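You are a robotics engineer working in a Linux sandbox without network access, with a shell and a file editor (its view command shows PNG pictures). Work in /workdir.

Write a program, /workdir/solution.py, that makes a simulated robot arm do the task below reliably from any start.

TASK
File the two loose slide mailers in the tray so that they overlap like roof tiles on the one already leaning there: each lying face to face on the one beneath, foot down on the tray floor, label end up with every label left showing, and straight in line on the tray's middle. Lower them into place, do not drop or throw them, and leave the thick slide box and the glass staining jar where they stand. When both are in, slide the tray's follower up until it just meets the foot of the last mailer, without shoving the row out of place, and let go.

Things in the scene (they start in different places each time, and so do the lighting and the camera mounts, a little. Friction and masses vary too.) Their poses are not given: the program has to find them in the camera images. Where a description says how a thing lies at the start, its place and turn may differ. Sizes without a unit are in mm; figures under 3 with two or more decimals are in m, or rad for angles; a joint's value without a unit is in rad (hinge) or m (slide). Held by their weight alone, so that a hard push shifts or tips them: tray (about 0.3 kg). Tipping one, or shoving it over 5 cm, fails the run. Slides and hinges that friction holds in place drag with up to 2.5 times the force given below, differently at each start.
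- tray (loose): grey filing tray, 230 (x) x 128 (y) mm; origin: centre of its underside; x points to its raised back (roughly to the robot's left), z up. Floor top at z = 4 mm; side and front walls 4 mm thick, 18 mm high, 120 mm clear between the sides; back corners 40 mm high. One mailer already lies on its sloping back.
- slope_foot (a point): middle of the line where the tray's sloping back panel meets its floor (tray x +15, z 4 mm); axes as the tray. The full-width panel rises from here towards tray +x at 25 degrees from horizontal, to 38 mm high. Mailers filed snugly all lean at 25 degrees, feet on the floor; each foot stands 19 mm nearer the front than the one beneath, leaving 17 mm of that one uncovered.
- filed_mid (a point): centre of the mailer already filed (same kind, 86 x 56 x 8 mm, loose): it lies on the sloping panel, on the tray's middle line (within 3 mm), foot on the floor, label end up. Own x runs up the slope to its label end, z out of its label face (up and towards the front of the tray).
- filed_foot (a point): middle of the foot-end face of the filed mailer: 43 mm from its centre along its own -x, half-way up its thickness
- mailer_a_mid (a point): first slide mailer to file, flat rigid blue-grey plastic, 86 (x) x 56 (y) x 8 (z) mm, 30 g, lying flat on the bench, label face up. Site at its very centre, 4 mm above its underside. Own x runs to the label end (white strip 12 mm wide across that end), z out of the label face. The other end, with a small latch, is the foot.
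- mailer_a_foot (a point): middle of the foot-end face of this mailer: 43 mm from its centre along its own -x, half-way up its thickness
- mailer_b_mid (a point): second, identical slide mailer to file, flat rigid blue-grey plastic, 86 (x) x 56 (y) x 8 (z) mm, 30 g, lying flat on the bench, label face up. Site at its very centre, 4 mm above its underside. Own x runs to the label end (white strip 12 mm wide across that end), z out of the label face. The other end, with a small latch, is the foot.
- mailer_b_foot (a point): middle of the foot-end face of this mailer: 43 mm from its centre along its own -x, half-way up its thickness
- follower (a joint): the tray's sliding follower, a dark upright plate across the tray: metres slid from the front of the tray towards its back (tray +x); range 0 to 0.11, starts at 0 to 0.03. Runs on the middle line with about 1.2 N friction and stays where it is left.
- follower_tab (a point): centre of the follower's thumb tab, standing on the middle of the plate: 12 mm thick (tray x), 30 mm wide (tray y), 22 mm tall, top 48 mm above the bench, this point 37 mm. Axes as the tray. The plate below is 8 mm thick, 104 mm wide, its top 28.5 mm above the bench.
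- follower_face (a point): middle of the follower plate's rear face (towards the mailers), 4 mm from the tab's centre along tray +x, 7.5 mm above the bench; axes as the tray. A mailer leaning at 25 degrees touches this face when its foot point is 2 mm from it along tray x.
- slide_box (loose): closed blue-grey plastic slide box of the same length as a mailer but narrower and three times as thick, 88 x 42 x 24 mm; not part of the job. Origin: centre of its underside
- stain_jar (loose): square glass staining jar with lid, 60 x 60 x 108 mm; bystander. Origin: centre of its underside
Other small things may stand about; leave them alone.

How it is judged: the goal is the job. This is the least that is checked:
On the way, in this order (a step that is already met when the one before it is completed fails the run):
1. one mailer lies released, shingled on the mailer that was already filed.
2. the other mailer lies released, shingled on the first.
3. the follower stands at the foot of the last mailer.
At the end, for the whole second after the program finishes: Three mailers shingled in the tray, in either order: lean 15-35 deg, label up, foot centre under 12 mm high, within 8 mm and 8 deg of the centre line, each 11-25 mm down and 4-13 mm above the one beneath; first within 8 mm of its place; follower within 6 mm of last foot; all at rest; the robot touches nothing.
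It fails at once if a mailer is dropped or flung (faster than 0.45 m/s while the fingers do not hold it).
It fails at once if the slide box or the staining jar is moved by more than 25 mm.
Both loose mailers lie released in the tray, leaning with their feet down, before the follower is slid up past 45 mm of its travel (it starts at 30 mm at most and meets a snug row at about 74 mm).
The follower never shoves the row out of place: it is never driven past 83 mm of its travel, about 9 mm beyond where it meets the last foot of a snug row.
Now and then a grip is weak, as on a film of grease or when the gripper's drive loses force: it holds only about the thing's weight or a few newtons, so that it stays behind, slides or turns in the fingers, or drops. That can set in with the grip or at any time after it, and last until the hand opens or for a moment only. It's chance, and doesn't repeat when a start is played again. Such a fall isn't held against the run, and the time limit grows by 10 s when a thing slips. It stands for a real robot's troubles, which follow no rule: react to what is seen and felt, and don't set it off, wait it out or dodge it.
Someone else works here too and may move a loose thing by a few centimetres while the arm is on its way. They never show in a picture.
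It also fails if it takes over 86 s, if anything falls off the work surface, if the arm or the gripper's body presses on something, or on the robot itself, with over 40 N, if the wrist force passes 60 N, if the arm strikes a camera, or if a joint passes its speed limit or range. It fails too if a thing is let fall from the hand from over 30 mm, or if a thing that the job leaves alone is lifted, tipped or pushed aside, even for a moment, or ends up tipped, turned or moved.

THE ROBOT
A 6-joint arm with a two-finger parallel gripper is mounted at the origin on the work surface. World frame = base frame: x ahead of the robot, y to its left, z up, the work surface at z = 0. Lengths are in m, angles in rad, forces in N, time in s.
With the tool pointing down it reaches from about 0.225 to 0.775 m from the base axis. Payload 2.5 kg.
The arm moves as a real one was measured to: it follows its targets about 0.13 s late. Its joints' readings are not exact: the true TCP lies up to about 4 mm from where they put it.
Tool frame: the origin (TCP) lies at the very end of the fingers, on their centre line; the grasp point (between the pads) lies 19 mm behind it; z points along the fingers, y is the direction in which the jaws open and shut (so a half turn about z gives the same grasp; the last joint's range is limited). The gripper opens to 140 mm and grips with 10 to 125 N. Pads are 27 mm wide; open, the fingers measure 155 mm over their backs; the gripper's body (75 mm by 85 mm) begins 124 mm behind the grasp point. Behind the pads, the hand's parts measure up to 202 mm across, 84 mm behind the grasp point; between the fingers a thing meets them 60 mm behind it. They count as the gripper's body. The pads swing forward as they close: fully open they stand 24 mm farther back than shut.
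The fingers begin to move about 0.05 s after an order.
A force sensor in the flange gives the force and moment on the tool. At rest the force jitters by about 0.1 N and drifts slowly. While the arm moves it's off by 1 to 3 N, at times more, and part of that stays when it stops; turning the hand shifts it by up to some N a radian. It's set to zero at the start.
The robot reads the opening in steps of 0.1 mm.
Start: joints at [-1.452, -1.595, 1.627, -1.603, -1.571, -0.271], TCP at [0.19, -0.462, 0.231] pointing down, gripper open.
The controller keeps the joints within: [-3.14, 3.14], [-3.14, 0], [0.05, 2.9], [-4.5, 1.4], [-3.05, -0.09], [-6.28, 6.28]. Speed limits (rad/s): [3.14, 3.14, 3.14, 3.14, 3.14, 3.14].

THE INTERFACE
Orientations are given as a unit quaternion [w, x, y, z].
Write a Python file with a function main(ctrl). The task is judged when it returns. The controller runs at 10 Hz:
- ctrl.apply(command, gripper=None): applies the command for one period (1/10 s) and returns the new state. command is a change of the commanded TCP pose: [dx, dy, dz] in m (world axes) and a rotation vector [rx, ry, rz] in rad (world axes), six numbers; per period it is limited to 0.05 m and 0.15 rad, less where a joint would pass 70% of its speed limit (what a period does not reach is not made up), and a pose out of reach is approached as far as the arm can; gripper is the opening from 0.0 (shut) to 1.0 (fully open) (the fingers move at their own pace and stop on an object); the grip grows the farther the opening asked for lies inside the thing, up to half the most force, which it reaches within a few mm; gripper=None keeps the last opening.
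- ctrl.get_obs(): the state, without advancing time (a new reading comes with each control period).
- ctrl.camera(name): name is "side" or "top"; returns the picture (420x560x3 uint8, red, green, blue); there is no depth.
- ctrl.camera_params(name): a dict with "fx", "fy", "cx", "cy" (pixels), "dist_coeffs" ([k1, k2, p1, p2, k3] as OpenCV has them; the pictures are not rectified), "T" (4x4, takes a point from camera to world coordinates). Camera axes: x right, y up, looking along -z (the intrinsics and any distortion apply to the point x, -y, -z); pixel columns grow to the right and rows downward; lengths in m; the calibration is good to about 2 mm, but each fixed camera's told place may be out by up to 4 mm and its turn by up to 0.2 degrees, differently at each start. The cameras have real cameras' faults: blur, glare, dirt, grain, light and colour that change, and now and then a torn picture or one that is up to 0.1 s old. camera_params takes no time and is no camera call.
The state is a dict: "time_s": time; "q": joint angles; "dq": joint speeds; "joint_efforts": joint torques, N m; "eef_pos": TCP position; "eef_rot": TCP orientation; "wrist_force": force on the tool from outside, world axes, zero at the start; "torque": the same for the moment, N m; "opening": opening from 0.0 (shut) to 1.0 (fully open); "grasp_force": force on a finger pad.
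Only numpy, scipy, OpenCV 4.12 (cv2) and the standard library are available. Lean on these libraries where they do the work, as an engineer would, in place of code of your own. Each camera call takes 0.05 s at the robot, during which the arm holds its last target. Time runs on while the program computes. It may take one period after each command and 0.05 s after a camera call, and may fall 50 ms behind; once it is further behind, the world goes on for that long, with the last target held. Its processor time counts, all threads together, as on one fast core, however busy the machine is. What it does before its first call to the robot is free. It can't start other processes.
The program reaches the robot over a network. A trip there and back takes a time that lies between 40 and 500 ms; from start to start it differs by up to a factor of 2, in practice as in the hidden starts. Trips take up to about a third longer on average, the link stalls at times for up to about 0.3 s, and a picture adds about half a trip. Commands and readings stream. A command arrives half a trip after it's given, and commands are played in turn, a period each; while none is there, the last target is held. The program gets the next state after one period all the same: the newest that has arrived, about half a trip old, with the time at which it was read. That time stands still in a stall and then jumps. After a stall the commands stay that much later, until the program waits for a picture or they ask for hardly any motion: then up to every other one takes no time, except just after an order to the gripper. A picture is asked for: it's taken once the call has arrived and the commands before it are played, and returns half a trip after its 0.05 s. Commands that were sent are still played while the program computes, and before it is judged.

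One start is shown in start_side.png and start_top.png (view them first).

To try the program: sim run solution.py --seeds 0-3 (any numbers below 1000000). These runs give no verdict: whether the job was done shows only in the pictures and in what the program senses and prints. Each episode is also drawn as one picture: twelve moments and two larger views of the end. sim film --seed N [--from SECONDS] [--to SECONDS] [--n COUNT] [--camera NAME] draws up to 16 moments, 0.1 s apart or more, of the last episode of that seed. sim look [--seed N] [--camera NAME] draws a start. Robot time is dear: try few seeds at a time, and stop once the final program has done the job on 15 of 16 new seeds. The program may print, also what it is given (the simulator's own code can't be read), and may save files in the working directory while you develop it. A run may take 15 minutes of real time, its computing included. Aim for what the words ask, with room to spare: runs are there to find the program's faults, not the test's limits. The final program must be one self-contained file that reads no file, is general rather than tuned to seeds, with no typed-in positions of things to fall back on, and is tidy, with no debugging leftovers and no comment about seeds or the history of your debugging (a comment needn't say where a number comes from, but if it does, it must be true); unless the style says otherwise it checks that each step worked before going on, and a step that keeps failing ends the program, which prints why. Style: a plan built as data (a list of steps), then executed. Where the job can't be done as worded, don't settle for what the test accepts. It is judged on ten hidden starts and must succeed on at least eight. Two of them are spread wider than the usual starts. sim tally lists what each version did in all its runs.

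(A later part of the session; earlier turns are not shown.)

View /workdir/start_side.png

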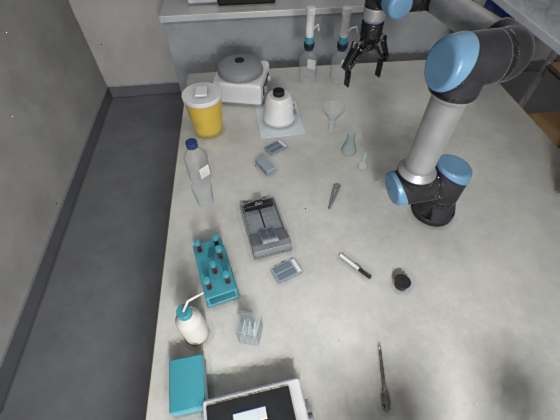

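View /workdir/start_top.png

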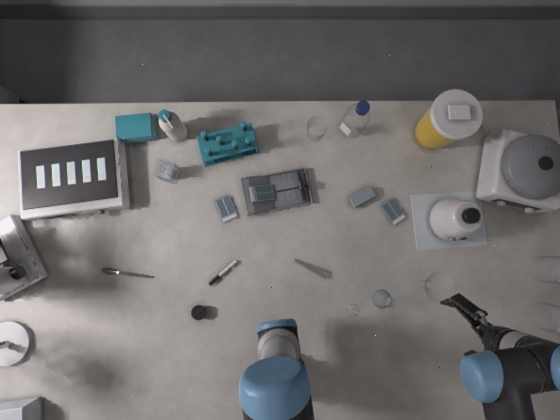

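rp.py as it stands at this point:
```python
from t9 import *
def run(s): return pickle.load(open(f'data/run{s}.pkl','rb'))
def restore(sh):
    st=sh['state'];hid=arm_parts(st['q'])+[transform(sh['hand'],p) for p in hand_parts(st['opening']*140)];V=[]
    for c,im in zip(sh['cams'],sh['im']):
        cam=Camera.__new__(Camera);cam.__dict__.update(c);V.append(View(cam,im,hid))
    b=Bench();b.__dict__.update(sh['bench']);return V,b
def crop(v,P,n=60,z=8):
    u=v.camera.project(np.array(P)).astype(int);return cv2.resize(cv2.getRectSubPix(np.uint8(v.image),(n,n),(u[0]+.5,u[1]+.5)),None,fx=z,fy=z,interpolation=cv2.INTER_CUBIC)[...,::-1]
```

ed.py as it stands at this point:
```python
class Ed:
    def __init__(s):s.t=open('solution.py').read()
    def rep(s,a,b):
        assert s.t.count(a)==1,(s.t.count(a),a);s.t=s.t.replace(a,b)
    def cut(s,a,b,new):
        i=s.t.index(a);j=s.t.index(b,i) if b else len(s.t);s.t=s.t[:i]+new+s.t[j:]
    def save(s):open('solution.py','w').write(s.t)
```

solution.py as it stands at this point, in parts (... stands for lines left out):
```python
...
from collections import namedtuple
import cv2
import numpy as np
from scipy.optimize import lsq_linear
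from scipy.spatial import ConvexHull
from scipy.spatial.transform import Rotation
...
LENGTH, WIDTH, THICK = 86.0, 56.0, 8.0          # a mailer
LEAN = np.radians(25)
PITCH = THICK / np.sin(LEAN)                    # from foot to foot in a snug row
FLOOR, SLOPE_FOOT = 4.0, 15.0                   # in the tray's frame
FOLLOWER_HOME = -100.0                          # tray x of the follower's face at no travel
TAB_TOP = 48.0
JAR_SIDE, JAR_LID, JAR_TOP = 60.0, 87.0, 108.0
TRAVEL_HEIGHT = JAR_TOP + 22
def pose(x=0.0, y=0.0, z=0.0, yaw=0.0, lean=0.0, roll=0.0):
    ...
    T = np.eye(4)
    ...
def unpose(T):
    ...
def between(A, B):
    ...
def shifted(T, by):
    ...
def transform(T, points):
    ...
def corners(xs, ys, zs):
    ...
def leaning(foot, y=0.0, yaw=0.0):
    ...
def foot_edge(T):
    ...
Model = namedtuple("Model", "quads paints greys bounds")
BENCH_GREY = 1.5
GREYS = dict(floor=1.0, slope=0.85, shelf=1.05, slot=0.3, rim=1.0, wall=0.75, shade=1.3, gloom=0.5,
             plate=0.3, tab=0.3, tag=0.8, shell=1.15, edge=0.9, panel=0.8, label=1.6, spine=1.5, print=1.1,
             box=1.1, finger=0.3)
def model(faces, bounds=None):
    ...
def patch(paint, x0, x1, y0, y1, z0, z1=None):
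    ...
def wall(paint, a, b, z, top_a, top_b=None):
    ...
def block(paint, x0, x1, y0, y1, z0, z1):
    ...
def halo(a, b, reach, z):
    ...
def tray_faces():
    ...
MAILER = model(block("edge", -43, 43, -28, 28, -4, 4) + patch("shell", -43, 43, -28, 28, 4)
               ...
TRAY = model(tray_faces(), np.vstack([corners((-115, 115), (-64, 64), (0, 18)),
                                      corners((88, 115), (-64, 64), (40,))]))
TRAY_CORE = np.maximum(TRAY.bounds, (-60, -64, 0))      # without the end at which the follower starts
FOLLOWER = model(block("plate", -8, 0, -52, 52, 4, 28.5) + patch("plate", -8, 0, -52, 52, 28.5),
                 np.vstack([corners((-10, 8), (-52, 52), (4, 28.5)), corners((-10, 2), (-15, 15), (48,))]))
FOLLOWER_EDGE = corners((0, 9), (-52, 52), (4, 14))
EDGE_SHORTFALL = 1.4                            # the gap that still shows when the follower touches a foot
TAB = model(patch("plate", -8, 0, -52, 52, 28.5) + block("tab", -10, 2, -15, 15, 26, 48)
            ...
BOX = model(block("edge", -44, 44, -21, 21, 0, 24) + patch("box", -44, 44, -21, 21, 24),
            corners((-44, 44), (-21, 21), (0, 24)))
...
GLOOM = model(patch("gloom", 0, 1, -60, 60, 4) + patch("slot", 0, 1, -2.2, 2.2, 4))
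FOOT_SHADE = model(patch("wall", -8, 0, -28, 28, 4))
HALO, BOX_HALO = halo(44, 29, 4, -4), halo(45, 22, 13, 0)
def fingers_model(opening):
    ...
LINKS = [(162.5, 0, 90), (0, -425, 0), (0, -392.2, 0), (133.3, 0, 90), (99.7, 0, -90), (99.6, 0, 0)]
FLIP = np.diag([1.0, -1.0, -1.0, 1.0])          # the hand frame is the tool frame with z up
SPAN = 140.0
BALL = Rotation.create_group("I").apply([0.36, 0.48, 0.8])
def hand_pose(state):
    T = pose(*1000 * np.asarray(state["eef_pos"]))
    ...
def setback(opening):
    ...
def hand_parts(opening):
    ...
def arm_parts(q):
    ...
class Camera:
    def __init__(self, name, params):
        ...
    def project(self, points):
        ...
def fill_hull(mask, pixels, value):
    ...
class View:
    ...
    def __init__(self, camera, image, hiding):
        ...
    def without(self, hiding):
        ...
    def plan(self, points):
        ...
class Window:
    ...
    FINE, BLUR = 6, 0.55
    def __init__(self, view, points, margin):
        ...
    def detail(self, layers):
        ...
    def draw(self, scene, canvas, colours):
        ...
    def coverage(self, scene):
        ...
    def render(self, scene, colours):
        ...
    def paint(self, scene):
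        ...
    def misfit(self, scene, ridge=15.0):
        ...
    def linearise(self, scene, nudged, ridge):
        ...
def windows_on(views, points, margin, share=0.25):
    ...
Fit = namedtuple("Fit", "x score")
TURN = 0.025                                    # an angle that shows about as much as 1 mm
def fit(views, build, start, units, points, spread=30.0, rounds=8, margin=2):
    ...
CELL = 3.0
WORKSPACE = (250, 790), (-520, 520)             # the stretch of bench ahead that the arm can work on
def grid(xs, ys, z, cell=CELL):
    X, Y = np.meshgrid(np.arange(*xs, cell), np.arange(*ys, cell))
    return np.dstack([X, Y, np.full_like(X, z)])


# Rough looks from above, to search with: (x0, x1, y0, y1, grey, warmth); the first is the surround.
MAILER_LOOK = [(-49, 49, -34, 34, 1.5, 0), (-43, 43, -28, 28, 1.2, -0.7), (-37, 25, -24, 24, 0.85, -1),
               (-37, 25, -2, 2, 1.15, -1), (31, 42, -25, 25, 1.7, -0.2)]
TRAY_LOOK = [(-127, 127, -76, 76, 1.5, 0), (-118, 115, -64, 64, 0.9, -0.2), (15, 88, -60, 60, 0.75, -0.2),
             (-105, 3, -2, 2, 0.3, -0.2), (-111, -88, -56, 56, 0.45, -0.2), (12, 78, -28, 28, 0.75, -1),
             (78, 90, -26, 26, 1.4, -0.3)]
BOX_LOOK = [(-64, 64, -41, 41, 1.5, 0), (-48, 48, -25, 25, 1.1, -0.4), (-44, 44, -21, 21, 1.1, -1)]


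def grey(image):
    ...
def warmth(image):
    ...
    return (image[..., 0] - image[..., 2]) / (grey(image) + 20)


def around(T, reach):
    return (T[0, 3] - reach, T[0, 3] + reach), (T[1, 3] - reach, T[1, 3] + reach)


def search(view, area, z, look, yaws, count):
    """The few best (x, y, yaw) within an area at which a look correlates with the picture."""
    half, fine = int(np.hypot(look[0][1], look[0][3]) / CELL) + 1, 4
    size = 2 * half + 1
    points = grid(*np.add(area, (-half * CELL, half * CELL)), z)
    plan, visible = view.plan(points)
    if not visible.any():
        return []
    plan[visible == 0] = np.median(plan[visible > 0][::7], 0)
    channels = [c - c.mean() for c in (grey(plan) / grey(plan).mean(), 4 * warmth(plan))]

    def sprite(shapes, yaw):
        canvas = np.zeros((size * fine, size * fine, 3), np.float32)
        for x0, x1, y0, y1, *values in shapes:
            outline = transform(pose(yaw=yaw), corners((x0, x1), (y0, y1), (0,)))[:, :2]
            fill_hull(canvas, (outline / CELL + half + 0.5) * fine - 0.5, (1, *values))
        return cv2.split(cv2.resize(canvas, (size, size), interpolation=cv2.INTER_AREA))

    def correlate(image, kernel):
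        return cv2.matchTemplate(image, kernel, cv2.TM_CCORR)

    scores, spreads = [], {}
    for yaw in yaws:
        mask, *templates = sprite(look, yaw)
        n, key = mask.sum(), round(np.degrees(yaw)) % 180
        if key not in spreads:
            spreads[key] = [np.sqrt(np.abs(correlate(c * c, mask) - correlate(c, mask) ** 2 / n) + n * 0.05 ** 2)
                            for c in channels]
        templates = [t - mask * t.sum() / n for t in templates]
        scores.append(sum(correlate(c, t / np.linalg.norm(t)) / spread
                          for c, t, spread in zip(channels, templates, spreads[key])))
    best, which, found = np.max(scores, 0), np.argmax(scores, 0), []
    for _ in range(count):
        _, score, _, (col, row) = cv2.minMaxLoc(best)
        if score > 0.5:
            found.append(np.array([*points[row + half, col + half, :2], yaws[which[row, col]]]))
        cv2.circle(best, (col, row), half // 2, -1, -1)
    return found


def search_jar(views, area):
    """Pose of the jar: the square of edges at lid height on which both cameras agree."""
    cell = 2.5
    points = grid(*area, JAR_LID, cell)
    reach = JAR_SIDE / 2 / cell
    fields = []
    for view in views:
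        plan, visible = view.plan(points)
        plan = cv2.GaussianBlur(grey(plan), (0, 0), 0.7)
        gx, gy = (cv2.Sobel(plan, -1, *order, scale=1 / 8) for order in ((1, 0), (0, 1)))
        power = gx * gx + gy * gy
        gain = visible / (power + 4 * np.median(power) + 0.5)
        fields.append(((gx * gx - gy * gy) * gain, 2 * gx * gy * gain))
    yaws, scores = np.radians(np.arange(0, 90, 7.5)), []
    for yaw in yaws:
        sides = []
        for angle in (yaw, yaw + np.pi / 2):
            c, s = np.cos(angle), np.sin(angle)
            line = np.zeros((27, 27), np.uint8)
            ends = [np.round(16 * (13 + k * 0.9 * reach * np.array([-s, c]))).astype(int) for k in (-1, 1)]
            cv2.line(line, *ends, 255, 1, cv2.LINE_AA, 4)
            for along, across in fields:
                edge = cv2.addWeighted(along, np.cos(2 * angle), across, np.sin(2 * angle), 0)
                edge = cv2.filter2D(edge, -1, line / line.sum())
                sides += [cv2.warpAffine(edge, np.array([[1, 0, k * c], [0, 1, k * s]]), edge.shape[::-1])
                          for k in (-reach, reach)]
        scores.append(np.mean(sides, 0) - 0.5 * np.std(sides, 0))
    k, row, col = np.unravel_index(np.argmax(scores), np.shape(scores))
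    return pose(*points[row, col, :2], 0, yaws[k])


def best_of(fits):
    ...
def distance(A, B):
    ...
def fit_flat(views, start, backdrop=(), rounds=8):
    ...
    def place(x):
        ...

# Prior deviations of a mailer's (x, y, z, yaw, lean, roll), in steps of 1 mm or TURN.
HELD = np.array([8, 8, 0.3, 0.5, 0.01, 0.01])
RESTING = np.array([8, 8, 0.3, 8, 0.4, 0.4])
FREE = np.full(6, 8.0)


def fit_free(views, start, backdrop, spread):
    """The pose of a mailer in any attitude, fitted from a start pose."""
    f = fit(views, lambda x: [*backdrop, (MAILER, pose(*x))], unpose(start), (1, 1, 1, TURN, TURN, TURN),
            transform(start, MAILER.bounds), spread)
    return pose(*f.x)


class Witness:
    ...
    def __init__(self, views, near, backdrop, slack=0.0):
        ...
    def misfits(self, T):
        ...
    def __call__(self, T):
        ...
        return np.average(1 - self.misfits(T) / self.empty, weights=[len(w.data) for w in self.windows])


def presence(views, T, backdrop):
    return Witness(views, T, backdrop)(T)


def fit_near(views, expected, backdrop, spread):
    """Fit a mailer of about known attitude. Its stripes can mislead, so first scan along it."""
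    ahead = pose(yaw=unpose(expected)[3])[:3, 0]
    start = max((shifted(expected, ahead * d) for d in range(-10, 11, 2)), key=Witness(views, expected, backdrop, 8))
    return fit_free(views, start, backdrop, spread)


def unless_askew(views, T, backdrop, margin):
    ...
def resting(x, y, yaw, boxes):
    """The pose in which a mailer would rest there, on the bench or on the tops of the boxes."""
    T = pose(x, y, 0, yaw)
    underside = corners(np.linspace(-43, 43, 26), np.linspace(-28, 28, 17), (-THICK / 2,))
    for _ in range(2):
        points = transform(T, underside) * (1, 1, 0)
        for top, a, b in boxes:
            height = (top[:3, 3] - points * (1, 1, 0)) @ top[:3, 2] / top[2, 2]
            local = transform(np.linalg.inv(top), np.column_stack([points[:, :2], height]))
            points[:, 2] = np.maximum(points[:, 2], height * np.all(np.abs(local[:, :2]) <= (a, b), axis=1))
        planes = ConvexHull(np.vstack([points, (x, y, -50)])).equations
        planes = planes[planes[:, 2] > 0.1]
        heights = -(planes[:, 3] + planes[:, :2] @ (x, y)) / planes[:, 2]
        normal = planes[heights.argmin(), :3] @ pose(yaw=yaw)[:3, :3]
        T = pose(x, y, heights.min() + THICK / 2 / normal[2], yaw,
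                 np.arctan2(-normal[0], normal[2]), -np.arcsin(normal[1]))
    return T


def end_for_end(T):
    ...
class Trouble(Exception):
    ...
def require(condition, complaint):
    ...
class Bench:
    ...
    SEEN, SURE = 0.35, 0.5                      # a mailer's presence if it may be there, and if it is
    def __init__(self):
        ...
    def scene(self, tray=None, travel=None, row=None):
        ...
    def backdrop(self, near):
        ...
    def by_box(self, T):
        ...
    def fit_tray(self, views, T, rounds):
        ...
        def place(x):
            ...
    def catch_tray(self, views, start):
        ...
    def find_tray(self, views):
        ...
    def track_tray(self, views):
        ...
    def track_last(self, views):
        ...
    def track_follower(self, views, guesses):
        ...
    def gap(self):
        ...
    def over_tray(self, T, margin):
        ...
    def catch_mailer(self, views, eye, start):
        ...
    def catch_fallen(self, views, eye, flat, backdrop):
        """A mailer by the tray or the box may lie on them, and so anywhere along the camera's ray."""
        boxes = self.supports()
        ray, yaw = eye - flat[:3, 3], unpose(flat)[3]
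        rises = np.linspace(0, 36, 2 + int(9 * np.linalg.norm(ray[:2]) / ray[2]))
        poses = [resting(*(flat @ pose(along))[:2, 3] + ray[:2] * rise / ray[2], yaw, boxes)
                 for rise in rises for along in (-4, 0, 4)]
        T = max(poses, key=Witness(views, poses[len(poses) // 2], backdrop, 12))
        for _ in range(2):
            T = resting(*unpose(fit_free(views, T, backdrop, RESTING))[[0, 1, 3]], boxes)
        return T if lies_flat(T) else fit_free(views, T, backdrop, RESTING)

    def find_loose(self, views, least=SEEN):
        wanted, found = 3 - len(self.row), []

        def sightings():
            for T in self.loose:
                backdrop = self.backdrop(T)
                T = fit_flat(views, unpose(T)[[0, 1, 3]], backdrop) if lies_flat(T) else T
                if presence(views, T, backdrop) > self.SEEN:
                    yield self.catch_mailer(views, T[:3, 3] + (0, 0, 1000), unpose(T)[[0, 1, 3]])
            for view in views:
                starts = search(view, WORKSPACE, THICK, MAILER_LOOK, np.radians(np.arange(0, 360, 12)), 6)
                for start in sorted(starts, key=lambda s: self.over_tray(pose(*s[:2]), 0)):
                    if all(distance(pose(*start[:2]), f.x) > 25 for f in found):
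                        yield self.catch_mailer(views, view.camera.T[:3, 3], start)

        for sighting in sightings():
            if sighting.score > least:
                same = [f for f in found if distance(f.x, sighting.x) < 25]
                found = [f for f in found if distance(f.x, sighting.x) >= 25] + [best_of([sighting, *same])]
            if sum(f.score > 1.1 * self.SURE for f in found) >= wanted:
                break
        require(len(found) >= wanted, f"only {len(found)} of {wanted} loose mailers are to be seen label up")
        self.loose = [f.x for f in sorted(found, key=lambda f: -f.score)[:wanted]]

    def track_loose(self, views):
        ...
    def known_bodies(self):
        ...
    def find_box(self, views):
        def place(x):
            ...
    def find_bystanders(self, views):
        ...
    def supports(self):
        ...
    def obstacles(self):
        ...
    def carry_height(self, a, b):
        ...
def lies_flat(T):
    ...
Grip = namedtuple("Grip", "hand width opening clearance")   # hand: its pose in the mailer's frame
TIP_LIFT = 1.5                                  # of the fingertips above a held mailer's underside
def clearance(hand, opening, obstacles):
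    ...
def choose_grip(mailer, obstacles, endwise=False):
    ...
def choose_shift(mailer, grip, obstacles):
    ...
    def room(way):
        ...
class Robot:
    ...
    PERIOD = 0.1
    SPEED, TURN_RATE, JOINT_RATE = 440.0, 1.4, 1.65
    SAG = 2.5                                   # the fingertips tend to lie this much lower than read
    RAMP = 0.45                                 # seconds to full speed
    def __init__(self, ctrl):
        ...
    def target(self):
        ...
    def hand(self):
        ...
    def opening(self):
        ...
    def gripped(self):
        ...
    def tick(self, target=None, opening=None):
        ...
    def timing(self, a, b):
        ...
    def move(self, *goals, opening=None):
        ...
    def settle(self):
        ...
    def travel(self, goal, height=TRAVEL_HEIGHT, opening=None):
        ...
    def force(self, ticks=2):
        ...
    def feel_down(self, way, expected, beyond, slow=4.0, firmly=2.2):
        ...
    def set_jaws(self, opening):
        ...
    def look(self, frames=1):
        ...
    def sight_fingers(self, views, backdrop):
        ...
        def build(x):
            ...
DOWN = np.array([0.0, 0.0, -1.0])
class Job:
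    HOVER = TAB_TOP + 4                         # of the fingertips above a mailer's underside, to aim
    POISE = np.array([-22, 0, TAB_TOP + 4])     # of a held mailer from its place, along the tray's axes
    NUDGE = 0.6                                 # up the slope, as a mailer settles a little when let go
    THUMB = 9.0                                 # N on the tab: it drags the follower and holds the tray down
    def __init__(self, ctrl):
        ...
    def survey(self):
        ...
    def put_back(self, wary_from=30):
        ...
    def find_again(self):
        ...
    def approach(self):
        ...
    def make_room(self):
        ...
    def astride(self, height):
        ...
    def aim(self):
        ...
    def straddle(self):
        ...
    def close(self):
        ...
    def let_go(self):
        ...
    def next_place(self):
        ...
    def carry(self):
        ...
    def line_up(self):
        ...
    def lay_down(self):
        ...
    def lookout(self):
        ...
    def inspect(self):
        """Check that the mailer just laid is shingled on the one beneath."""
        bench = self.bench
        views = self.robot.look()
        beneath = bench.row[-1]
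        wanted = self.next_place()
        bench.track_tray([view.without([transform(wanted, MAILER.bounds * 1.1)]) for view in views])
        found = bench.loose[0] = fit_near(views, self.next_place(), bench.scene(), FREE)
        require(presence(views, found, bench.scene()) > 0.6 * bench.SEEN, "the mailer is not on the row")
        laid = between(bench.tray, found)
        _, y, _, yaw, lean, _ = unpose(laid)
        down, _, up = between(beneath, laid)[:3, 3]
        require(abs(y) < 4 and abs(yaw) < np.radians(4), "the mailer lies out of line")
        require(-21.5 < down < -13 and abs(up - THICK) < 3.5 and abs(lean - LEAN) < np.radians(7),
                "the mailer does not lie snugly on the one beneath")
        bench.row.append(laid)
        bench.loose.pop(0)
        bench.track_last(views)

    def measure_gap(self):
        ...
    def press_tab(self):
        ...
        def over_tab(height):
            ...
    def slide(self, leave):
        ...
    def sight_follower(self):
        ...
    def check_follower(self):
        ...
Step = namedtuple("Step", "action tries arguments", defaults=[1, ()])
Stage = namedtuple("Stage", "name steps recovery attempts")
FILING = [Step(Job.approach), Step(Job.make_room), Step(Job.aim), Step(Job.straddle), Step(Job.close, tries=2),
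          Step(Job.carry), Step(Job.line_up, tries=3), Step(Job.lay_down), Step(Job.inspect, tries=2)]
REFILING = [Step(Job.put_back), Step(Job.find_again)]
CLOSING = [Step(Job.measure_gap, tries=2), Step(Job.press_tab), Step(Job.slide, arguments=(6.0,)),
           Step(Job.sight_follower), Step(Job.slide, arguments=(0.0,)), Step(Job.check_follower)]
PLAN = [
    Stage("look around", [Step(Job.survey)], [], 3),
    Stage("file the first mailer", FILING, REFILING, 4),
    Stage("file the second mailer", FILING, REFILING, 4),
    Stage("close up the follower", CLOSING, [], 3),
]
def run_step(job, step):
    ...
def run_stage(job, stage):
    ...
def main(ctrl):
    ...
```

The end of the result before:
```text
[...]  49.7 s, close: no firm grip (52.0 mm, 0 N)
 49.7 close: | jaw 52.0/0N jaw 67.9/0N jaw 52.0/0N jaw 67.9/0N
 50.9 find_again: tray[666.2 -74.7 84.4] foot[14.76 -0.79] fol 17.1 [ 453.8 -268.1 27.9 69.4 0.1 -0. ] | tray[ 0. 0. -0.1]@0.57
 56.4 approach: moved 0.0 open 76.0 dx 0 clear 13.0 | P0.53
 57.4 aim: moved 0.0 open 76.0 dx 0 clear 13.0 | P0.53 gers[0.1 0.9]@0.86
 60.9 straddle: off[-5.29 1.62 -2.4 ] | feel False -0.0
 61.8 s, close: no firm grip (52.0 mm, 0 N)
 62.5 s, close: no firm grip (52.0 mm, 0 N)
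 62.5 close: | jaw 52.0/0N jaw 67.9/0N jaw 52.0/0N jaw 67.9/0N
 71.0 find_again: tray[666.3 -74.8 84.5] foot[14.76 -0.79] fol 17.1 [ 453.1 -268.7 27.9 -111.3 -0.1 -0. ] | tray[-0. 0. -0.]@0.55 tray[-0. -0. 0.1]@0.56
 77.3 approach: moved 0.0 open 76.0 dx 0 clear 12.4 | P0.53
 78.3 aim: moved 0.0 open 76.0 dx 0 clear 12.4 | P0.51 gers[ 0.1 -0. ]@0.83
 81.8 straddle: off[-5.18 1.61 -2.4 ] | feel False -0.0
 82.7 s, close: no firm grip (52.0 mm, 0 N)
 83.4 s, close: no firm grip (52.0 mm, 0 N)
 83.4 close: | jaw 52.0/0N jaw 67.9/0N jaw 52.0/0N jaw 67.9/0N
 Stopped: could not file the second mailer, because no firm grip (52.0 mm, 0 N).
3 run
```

```bash
cd /workdir; for s in 11 12 13 14 15 16 17; do cp data/run$s.pkl data/rund$s.pkl; done; python3 - <<'E'
from rp import *
ims=[]
for s,P in ((13,(610,-20,20)),(15,(560,-140,10)),(17,(666,-90,20))):
    sh=[x for x in run(s)['shots'] if x['step']=='find_again']
    for k in (0,1):
        V,b=restore(sh[k]);ims+=[crop(v,P,64,7) for v in V]
for st in('aim','inspect'):
    V,b=restore([x for x in run(15)['shots'] if x['step']==st][st=='aim']);ims+=[crop(v,b.loose[0][:3,3],64,7) for v in V]
cv2.imwrite('z1.png',vis.tile(ims,4))
E
```

View /workdir/z1.png

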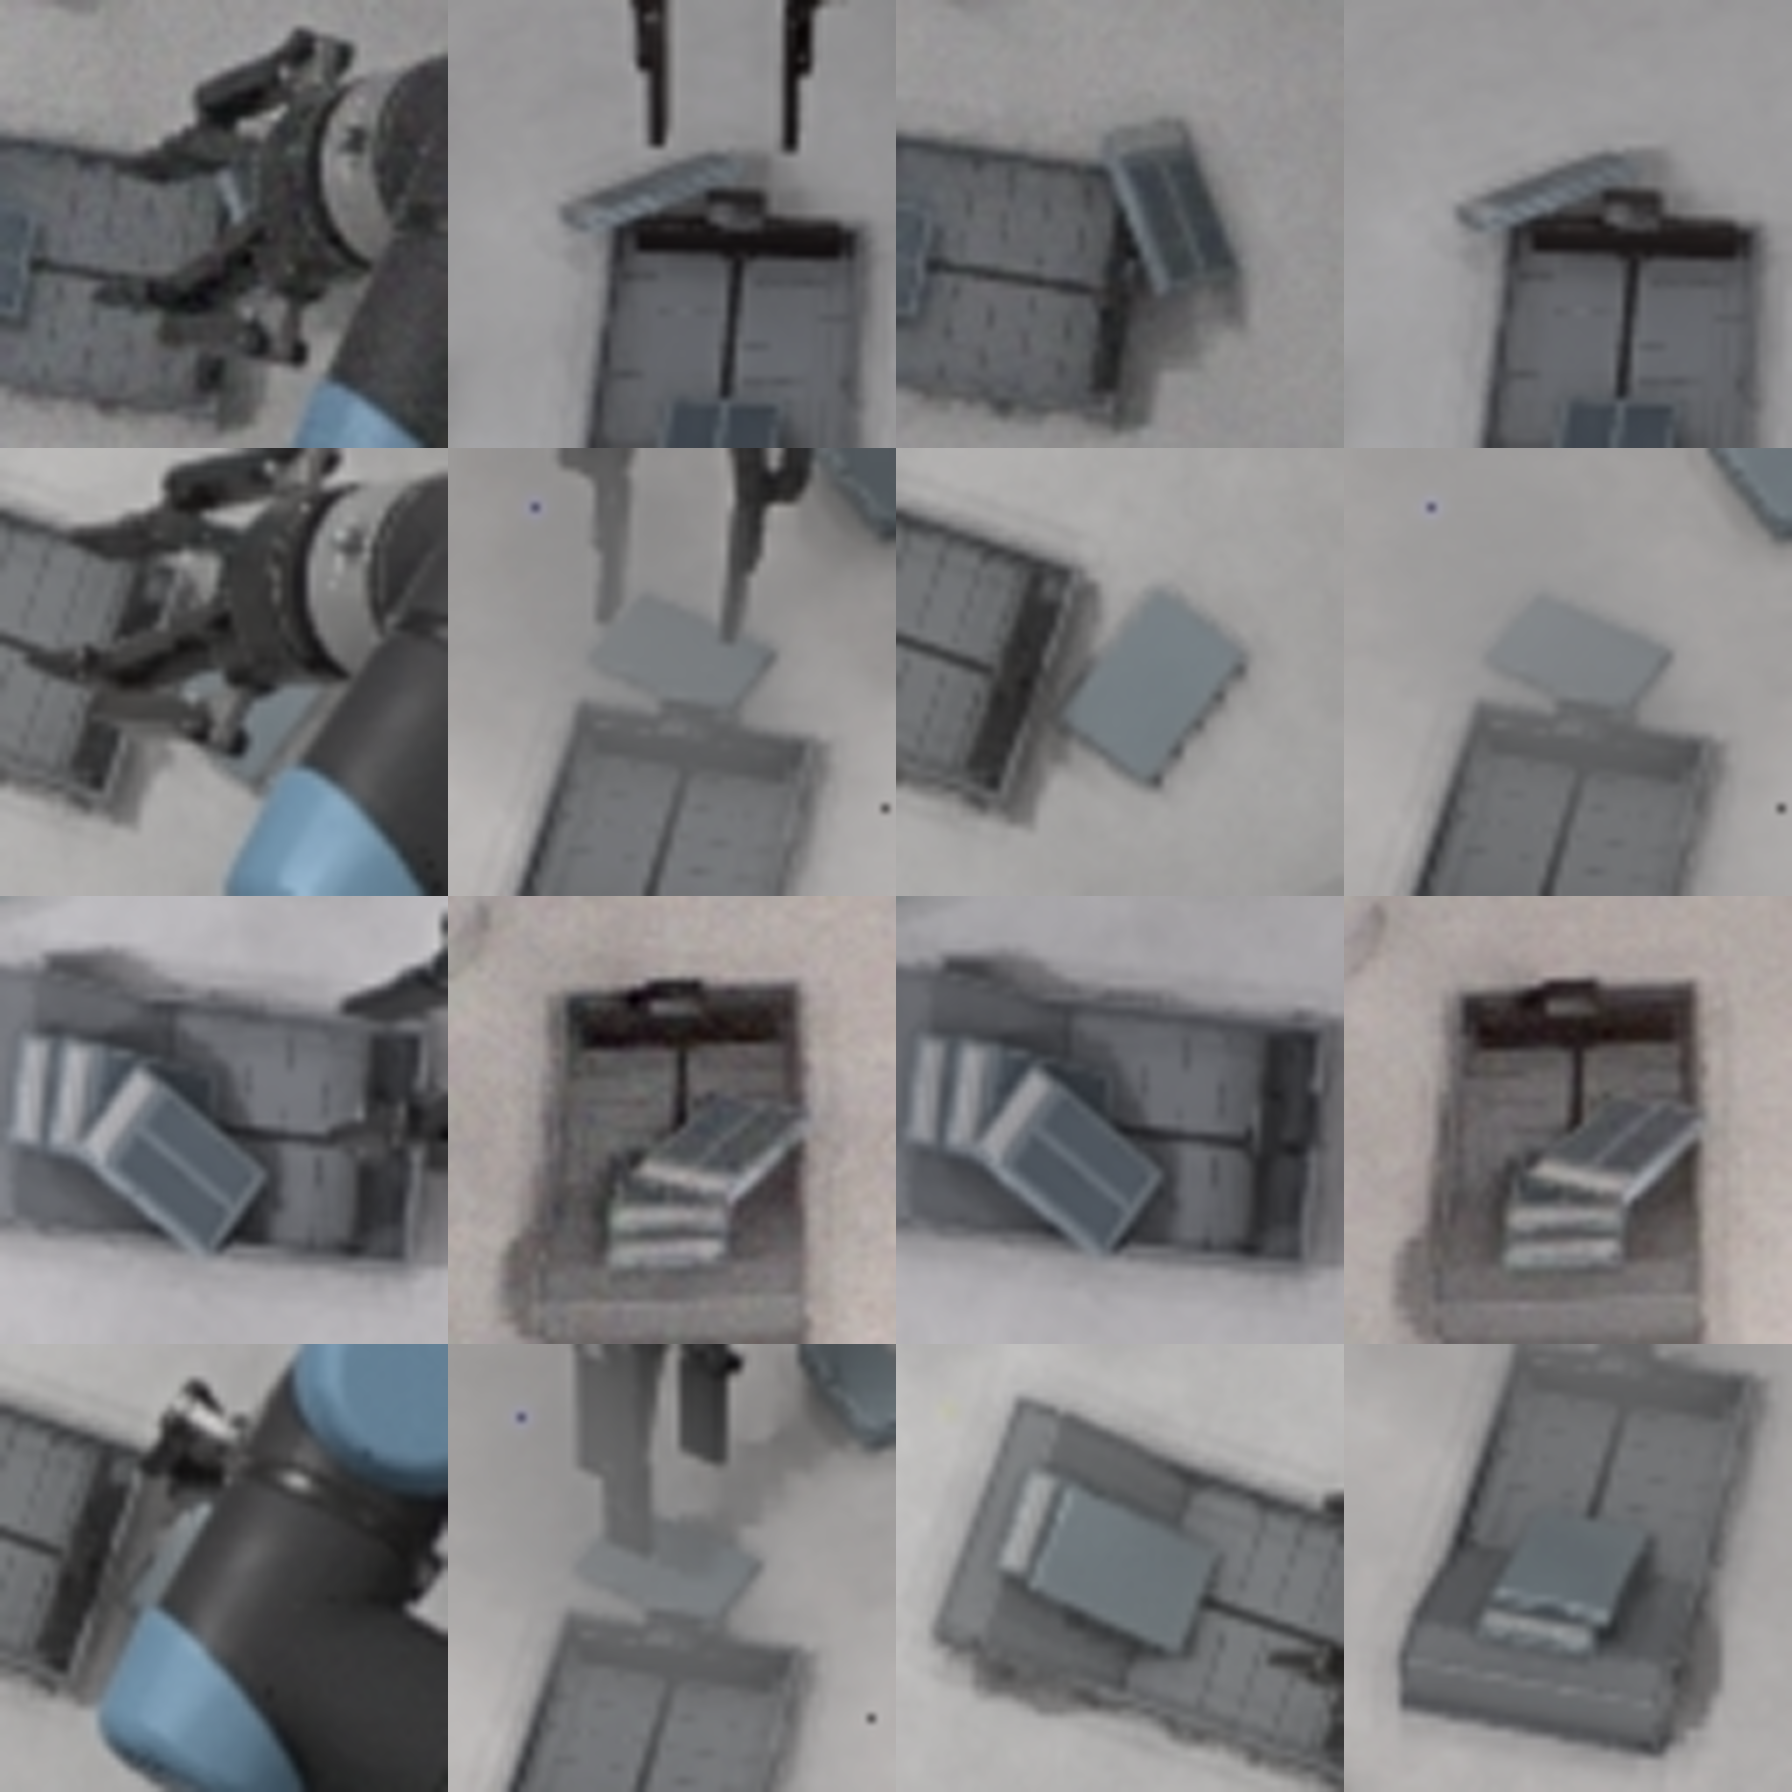

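```bash
cd /workdir; python3 - <<'E'
from ed import *
e=Ed()
e.rep('TRAY_LOOK = [','FACE_LOOK = [(-44, 44, -29, 29, 1.1, -0.5), *MAILER_LOOK[1:]]      # a mailer against any background\nTRAY_LOOK = [')
e.rep('def fit_near(','''def shows_face(views, T):
    """Whether the light rib between the dark panels shows. A mailer's underside and the box are plain."""
    lines = transform(T, corners(np.linspace(-32, 19, 18), (-11, 0, 11), (4,)).reshape(18, 3, 3))
    for view in views:
        plan, visible = view.plan(lines)
        rows = grey(plan)[visible.all(1)]
        if len(rows) >= 8 and np.median(rows[:, 1] / (rows[:, ::2].max(1) + 1)) > 1.04:
            return True
    return False


def fit_near(''')
e.rep('def fit_free(views, start, backdrop, spread):','def fit_free(views, start, backdrop, spread, rounds=10):');e.rep('MAILER.bounds), spread)','MAILER.bounds), spread, rounds)')
e.cut('        for _ in range(2):\n            T = resting','    def find_loose','''        T = resting(*unpose(fit_free(views, T, backdrop, RESTING, 4))[[0, 1, 3]], boxes)
        if lies_flat(T):
            return fit_flat(views, unpose(T)[[0, 1, 3]], backdrop)
        return fit_free(views, T, backdrop, RESTING, 4)

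''')
e.cut('            for view in views:\n                starts = search(view, WORKSPACE','        for sighting in','''            yaws, near_tray = np.radians(np.arange(0, 360, 12)), around(self.tray, 165)
            for view in views:
                eye = view.camera.T[:3, 3]
                for start in search(view, WORKSPACE, THICK, MAILER_LOOK, yaws, 5):
                    if is_new(start) and not self.over_tray(pose(*start[:2]), 0):
                        yield self.catch_mailer(views, eye, start)
                for start in search(view, near_tray, THICK, FACE_LOOK, yaws, 3, colour=0.3):
                    if is_new(start):
                        yield self.catch_mailer(views, eye, start)

''')
e.rep('''        def sightings():
''','''        def is_new(start):
            T = pose(*start[:2])
            return all(distance(T, f.x) > 25 for f in found if f.score > self.SURE)

        def sightings():
''')
e.rep('if sighting.score > least:','if sighting.score > least and shows_face(views, sighting.x):')
e.rep('def search(view, area, z, look, yaws, count):','def search(view, area, z, look, yaws, count, colour=1.0):')
e.cut('        scores.append(sum(correlate','    best, which','''        scores.append(sum(correlate(c, t * (weight / np.linalg.norm(t))) / spread
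                          for c, t, spread, weight in zip(channels, templates, spreads[key], (1.0, colour))))
''')
e.rep('if score > 0.5:','if score > 0.25 * (1 + colour):')
e.rep('''        require(presence(views, found, bench.scene()) > 0.6 * bench.SEEN, "the mailer is not on the row")''','''        require(presence(views, found, bench.scene()) > bench.SEEN, "the mailer is not on the row, label up")''')
e.save()
E
cat > t12.py <<'E'
from rp import *
def rib(V,T):
    lines = transform(T, corners(np.linspace(-32, 19, 18), (-11, 0, 11), (4,)).reshape(18, 3, 3));o=[]
    for v in V:
        p,m=v.plan(lines);r=grey(p)[m.all(1)];o.append(np.median(r[:,1]/(r[:,::2].max(1)+1)) if len(r)>7 else 0)
    return np.array(o)
o=[]
for s in range(20):
    V=views(s);b=Bench();b.find_tray(V);b.find_loose(V);o+=[rib(V,T) for T in b.loose]
print(np.sort(np.max(o,1))[:6],np.sort(np.min(o,1))[:6])
cm=Bench.catch_mailer
def c(s,V,e,st):
    t=time.time();f=cm(s,V,e,st);print('      ',st,(unpose(f.x)*[1,1,1,57.3,57.3,57.3]).round(),round(f.score,2),rib(V,f.x),'%.2fs'%(time.time()-t));return f
Bench.catch_mailer=c;ims=[]
for s in (11,12,13,14,15,16,17):
  for k,sh in enumerate([x for x in run(f'd{s}')['shots'] if x['step']=='find_again'][:2]):
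    V,b=restore(sh);t=time.time();b.track_tray(V)
    try:b.find_loose(V,[.5,.35][k])
    except Trouble as e:print(s,k,e,time.time()-t);continue
    T=min(b.loose,key=lambda T:distance(T,b.tray));print(s,k,unpose(T)*[1,1,1,57.3,57.3,57.3],presence(V,T,b.scene()),time.time()-t)
    if s in(13,17):
      for v in V:ims+=show(v,b.scene()+[(MAILER,T)],transform(T,MAILER.bounds),54,8,10)
cv2.imwrite('z1.png',vis.tile(ims,4))
E
python3 t12.py
```

View /workdir/z1.png

```text
[1.12 1.13 1.13 1.14 1.14 1.15] [1.03 1.07 1.08 1.08 1.09 1.09]
       [ 552.57 -397.28   -1.64] [ 553. -397.    4.  -94.   -0.    0.] 0.88 [1.12 1.16] 0.06s
       [ 556.   -367.      1.47] [ 553. -397.    4.  -94.   -0.    0.] 0.87 [1.12 1.16] 0.07s
       [760.    92.     2.72] [759.  89.   4. 158.  -0.   0.] 0.15 [1.01 0.97] 0.08s
       [775.   140.     2.72] [791. 135.   4. -14.  -0.   0.] 0.13 [1.   0.95] 0.08s
       [477.5  -34.27   1.26] [478. -34.  21.  71.  16.   0.] 0.78 [1.11 1.24] 0.48s
11 0 [477.61 -33.63  20.54  70.7   16.44   0.22] 0.7813447983561221 1.193204402923584
       [469.39 403.9   -2.17] [ 469.  404.    4. -125.   -0.    0.] 0.62 [1.15 1.24] 0.09s
       [ 661.   -283.      1.05] [ 655. -288.   28.   58.   -0.    0.] -0.8 [0.98 0.99] 0.33s
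       [721.   389.     2.51] [728. 381.   4. -39.  -0.   0.] 0.07 [0.88 0.89] 0.10s
       [469.6  180.88   1.26] [469. 181.  21.  77.  17.  -0.] 0.75 [1.15 1.23] 0.46s
12 0 [469.31 180.86  20.74  76.56  16.58  -0.02] 0.7509590448388025 2.3818042278289795
       [457.   353.     1.68] [462. 333.  28. -87.  -0.   0.] 0.02 [0.98 0.99] 0.33s
       [691.   377.     0.21] [ 676.  369.    4. -165.   -0.    0.] 0.16 [0.89 0.9 ] 0.10s
       [460.   305.     4.82] [461. 315.  28. -88.  -0.   0.] 0.02 [0.99 0.99] 0.35s
       [772.   146.     2.09] [782. 133.   4. -62.  -0.   0.] 0.13 [1.01 0.96] 0.16s
       [606.7  119.77   1.47] [598. 121.  34.  81.  26.   0.] -0.97 [1.07 1.25] 0.45s
       [636.7  107.77   6.07] [630. 111.  33.  -9.  -0.  23.] -1.01 [0.98 0.98] 0.49s
       [558.7  119.77   3.14] [574. 121.  34.  -5.   0.  25.] -0.84 [0.97 0.96] 0.50s
       [460.   356.     1.68] [466. 344.  28. -85.   0.   0.] 0.15 [0.99 0.99] 0.42s
       [463.   311.     4.82] [466. 337.  28.  95.  -0.  -0.] 0.13 [0.98 0.99] 0.53s
       [673.   374.     1.68] [670. 365.   4. -92.  -0.   0.] 0.2 [0.84 0.9 ] 0.10s
       [772.   152.     1.88] [781. 133.   4. -66.  -0.   0.] 0.13 [1.   0.96] 0.17s
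       [633.7   92.77   6.07] [630. 113.  33.  -7.   0.  24.] -1.01 [0.98 0.99] 0.68s
       [651.7  176.77   6.07] [646. 201.  46. -12.   5. -67.] -0.48 [0.98 1.03] 0.55s
       [648.7  149.77   6.07] [641. 146.  46.  -4. -25.  23.] -1.97 [0.99 0.96] 0.48s
13 0 only 0 of 1 loose mailers are to be seen label up 5.958642482757568
       [622.   -40.     0.42] [619. -46.  21.  20.   0.  38.] 0.52 [1.18 0.88] 0.45s
       [676.   377.     3.35] [ 676.  375.    4. -169.   -0.    0.] 0.16 [0.91 0.9 ] 0.08s
       [460.   353.     1.47] [463. 345.  28.  90.   0.  -0.] 0.05 [0.99 0.99] 0.32s
       [606.75 119.79   1.47] [598. 121.  34.  81.  26.   0.] -1.01 [1.07 1.24] 0.42s
       [636.75 110.79   6.07] [610. 115.  32. 174.  -1. -25.] -0.76 [0.97 0.98] 0.29s
       [558.75 119.79   3.14] [573. 121.  34.  -5.   0.  25.] -0.83 [0.96 0.96] 0.32s
       [460.   356.     1.68] [466. 344.  28. -85.   0.   0.] 0.17 [0.97 0.99] 0.26s
       [463.   314.     4.82] [462. 334.   9.  95.  -5.  27.] 0.33 [0.99 0.98] 0.46s
       [673.   374.     1.68] [670. 365.   4. -92.  -0.   0.] 0.2 [0.84 0.91] 0.08s
       [772.   152.     1.88] [780. 133.   4. -66.  -0.   0.] 0.15 [1.01 0.96] 0.15s
       [633.75  92.79   6.07] [630. 111.  33.  -9.  -0.  24.] -0.99 [0.97 0.98] 0.58s
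       [651.75 176.79   6.07] [646. 201.  45. -12.   5. -67.] -0.49 [0.98 1.03] 0.59s
       [648.75 149.79   6.07] [629. 180.  50. 163.  -0.  16.] -1.6 [0.95 0.84] 0.62s
13 1 [619.5  -45.71  20.7   20.14   0.01  38.34] 0.5210321663783508 5.1705322265625
       [564.23 274.86   0.53] [564. 275.   4.  31.  -0.   0.] 0.77 [1.11 1.2 ] 0.07s
       [ 571.   -121.      1.26] [ 561. -118.   22.   72.  -17.   14.] 0.71 [1.14 1.17] 0.47s
14 0 [ 561.31 -118.46   22.12   72.37  -16.53   14.43] 0.7066076783700102 0.9112715721130371
       [433.85 440.08  -1.49] [434. 440.   4. -85.  -0.   0.] 0.82 [1.11 1.22] 0.07s
       [781.   212.     1.68] [785. 199.   4. -82.  -0.   0.] 0.17 [1.01 0.95] 0.09s
       [730.   350.     2.93] [748. 339.   4. -13.  -0.   0.] 0.1 [0.93 0.83] 0.09s
       [609.73  58.31   1.26] [ 598.   47.   28. -108.  -26.   -0.] -1.22 [1.12 1.14] 0.44s
       [636.73  34.31   5.86] [614.  47.  31. 164.  -2. -25.] -0.99 [0.98 0.95] 0.43s
       [552.73  52.31   3.14] [568.  59.  32. -12.   6.  14.] -0.37 [0.97 0.85] 0.41s
       [ 415.   -259.      1.88] [ 433. -270.   28.  -67.   -0.    0.] -0.01 [0.   0.98] 0.34s
       [ 421.   -289.      5.86] [ 441. -261.   28.  -37.    0.    0.] -0.27 [0.   0.95] 0.33s
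       [ 562.   -166.      3.98] [ 565. -168.    4. -130.   -0.    0.] 0.2 [0.   0.99] 0.07s
       [633.73  25.31   5.86] [632.  49.  34. -19.  -1.  24.] -1.14 [0.97 0.98] 0.62s
       [654.73  85.31   6.07] [651. 110.  42. -18.  -0. -67.] -1.28 [0.98 1.02] 0.62s
       [513.73 -64.69   2.72] [524. -35.  34. 158. -29.   1.] -0.05 [0.96 0.9 ] 0.65s
15 0 only 1 of 2 loose mailers are to be seen label up 4.812218904495239
       [433.83 440.07  -1.49] [434. 440.   4. -85.  -0.   0.] 0.81 [1.12 1.22] 0.08s
       [ 559.   -172.      3.98] [ 561. -170.    4. -132.   -0.    0.] 0.16 [0.99 0.98] 0.14s
       [ 406.   -268.      3.56] [ 409. -272.   28. -161.   -0.    0.] -0.2 [0.98 0.98] 0.30s
       [ 421.   -310.      3.56] [ 419. -304.   28. -159.   -0.    0.] -0.64 [0.99 0.97] 0.30s
       [609.75  58.28   1.26] [ 599.   47.   28. -108.  -26.   -0.] -1.35 [1.13 1.14] 0.43s
       [636.75  34.28   5.86] [614.  48.  31. 165.  -2. -25.] -1.05 [0.97 0.95] 0.43s
       [ 528.75 -148.72    2.72] [ 553. -156.    4.  -36.   -0.    0.] 0.28 [0.99 0.99] 0.46s
       [ 433.   -310.      5.03] [ 428. -268.   28.  109.    1.   -0.] -0.09 [0.98 0.99] 0.39s
       [ 418.   -259.      1.88] [ 423. -275.   28.  -70.   -0.    0.] 0.02 [0.99 0.99] 0.33s
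       [ 565.   -169.      3.98] [ 562. -168.    4. -131.   -0.    0.] 0.1 [0.99 0.98] 0.12s
       [633.75  25.28   5.86] [631.  48.  34. -21.  -2.  23.] -1.24 [0.97 0.98] 0.58s
       [654.75  85.28   6.07] [651. 110.  42. -19.  -0. -67.] -1.3 [0.98 1.01] 0.59s
       [630.75 100.28   1.26] [ 635.   82.   49. -103.  -25.    3.] -1.95 [0.98 1.02] 0.59s
15 1 only 1 of 2 loose mailers are to be seen label up 5.464221477508545
       [414.05 357.47   1.91] [414. 357.   4. 109.  -0.   0.] 0.62 [1.19 1.23] 0.08s
       [ 649.   -343.      1.05] [ 638. -368.   28. -122.   -0.   -0.] -0.62 [0.99 0.  ] 0.24s
       [412.   326.     3.56] [424. 339.   4.  21.  -0.   0.] 0.19 [0.99 1.  ] 0.09s
       [627.26  73.34   1.47] [624.  75.  21.  89.  17.  -0.] 0.7 [1.11 1.26] 0.49s
16 0 [624.31  74.54  21.39  89.13  17.36  -0.22] 0.7041905686560762 2.1041598320007324
       [769.   155.     1.88] [776. 142.   4. -70.  -0.   0.] 0.24 [1.03 0.96] 0.09s
       [691.   356.     3.77] [ 691.  354.    4. -146.   -0.    0.] 0.11 [0.83 0.93] 0.10s
       [ 460.   -262.      1.26] [ 453. -269.   28. -111.   -0.    0.] 0.43 [0.99 0.98] 0.41s
       [700.   386.     0.63] [ 680.  370.    4. -140.   -0.    0.] 0.1 [0.81 0.9 ] 0.10s
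       [819.2   15.18   3.56] [ 820.   15.    4. -158.   -0.    0.] 0.12 [0.95 0.92] 0.13s
       [807.2   42.18   3.35] [822.  54.   4.  19.  -0.   0.] 0.13 [0.85 0.98] 0.13s
       [645.2  -62.82   0.84] [642. -62.  29.  53.  15.  13.] 0.61 [1.17 1.13] 0.61s
17 0 [642.48 -61.58  29.16  53.36  15.    13.29] 0.6082145545477889 1.9745638370513916
       [769.   155.     1.88] [776. 142.   4. -70.  -0.   0.] 0.25 [1.06 0.95] 0.07s
       [691.   356.     3.77] [ 691.  355.    4. -147.   -0.    0.] 0.11 [0.82 0.93] 0.06s
       [ 460.   -262.      1.26] [ 453. -269.   28. -111.    0.    0.] 0.41 [0.99 0.98] 0.29s
       [700.   386.     0.63] [695. 382.   4.  37.  -0.   0.] 0.09 [0.79 0.89] 0.07s
       [816.26  15.22   3.56] [ 820.   17.    4. -158.   -0.    0.] 0.14 [0.95 0.92] 0.13s
       [807.26  42.22   3.56] [ 811.   44.    4. -156.   -0.    0.] 0.12 [0.93 0.99] 0.12s
       [645.26 -62.78   0.84] [643. -62.  29.  53.  15.  13.] 0.62 [1.18 1.16] 0.52s
17 1 [642.54 -61.65  29.    53.4   14.95  13.42] 0.6157664355027846 1.6263129711151123
```

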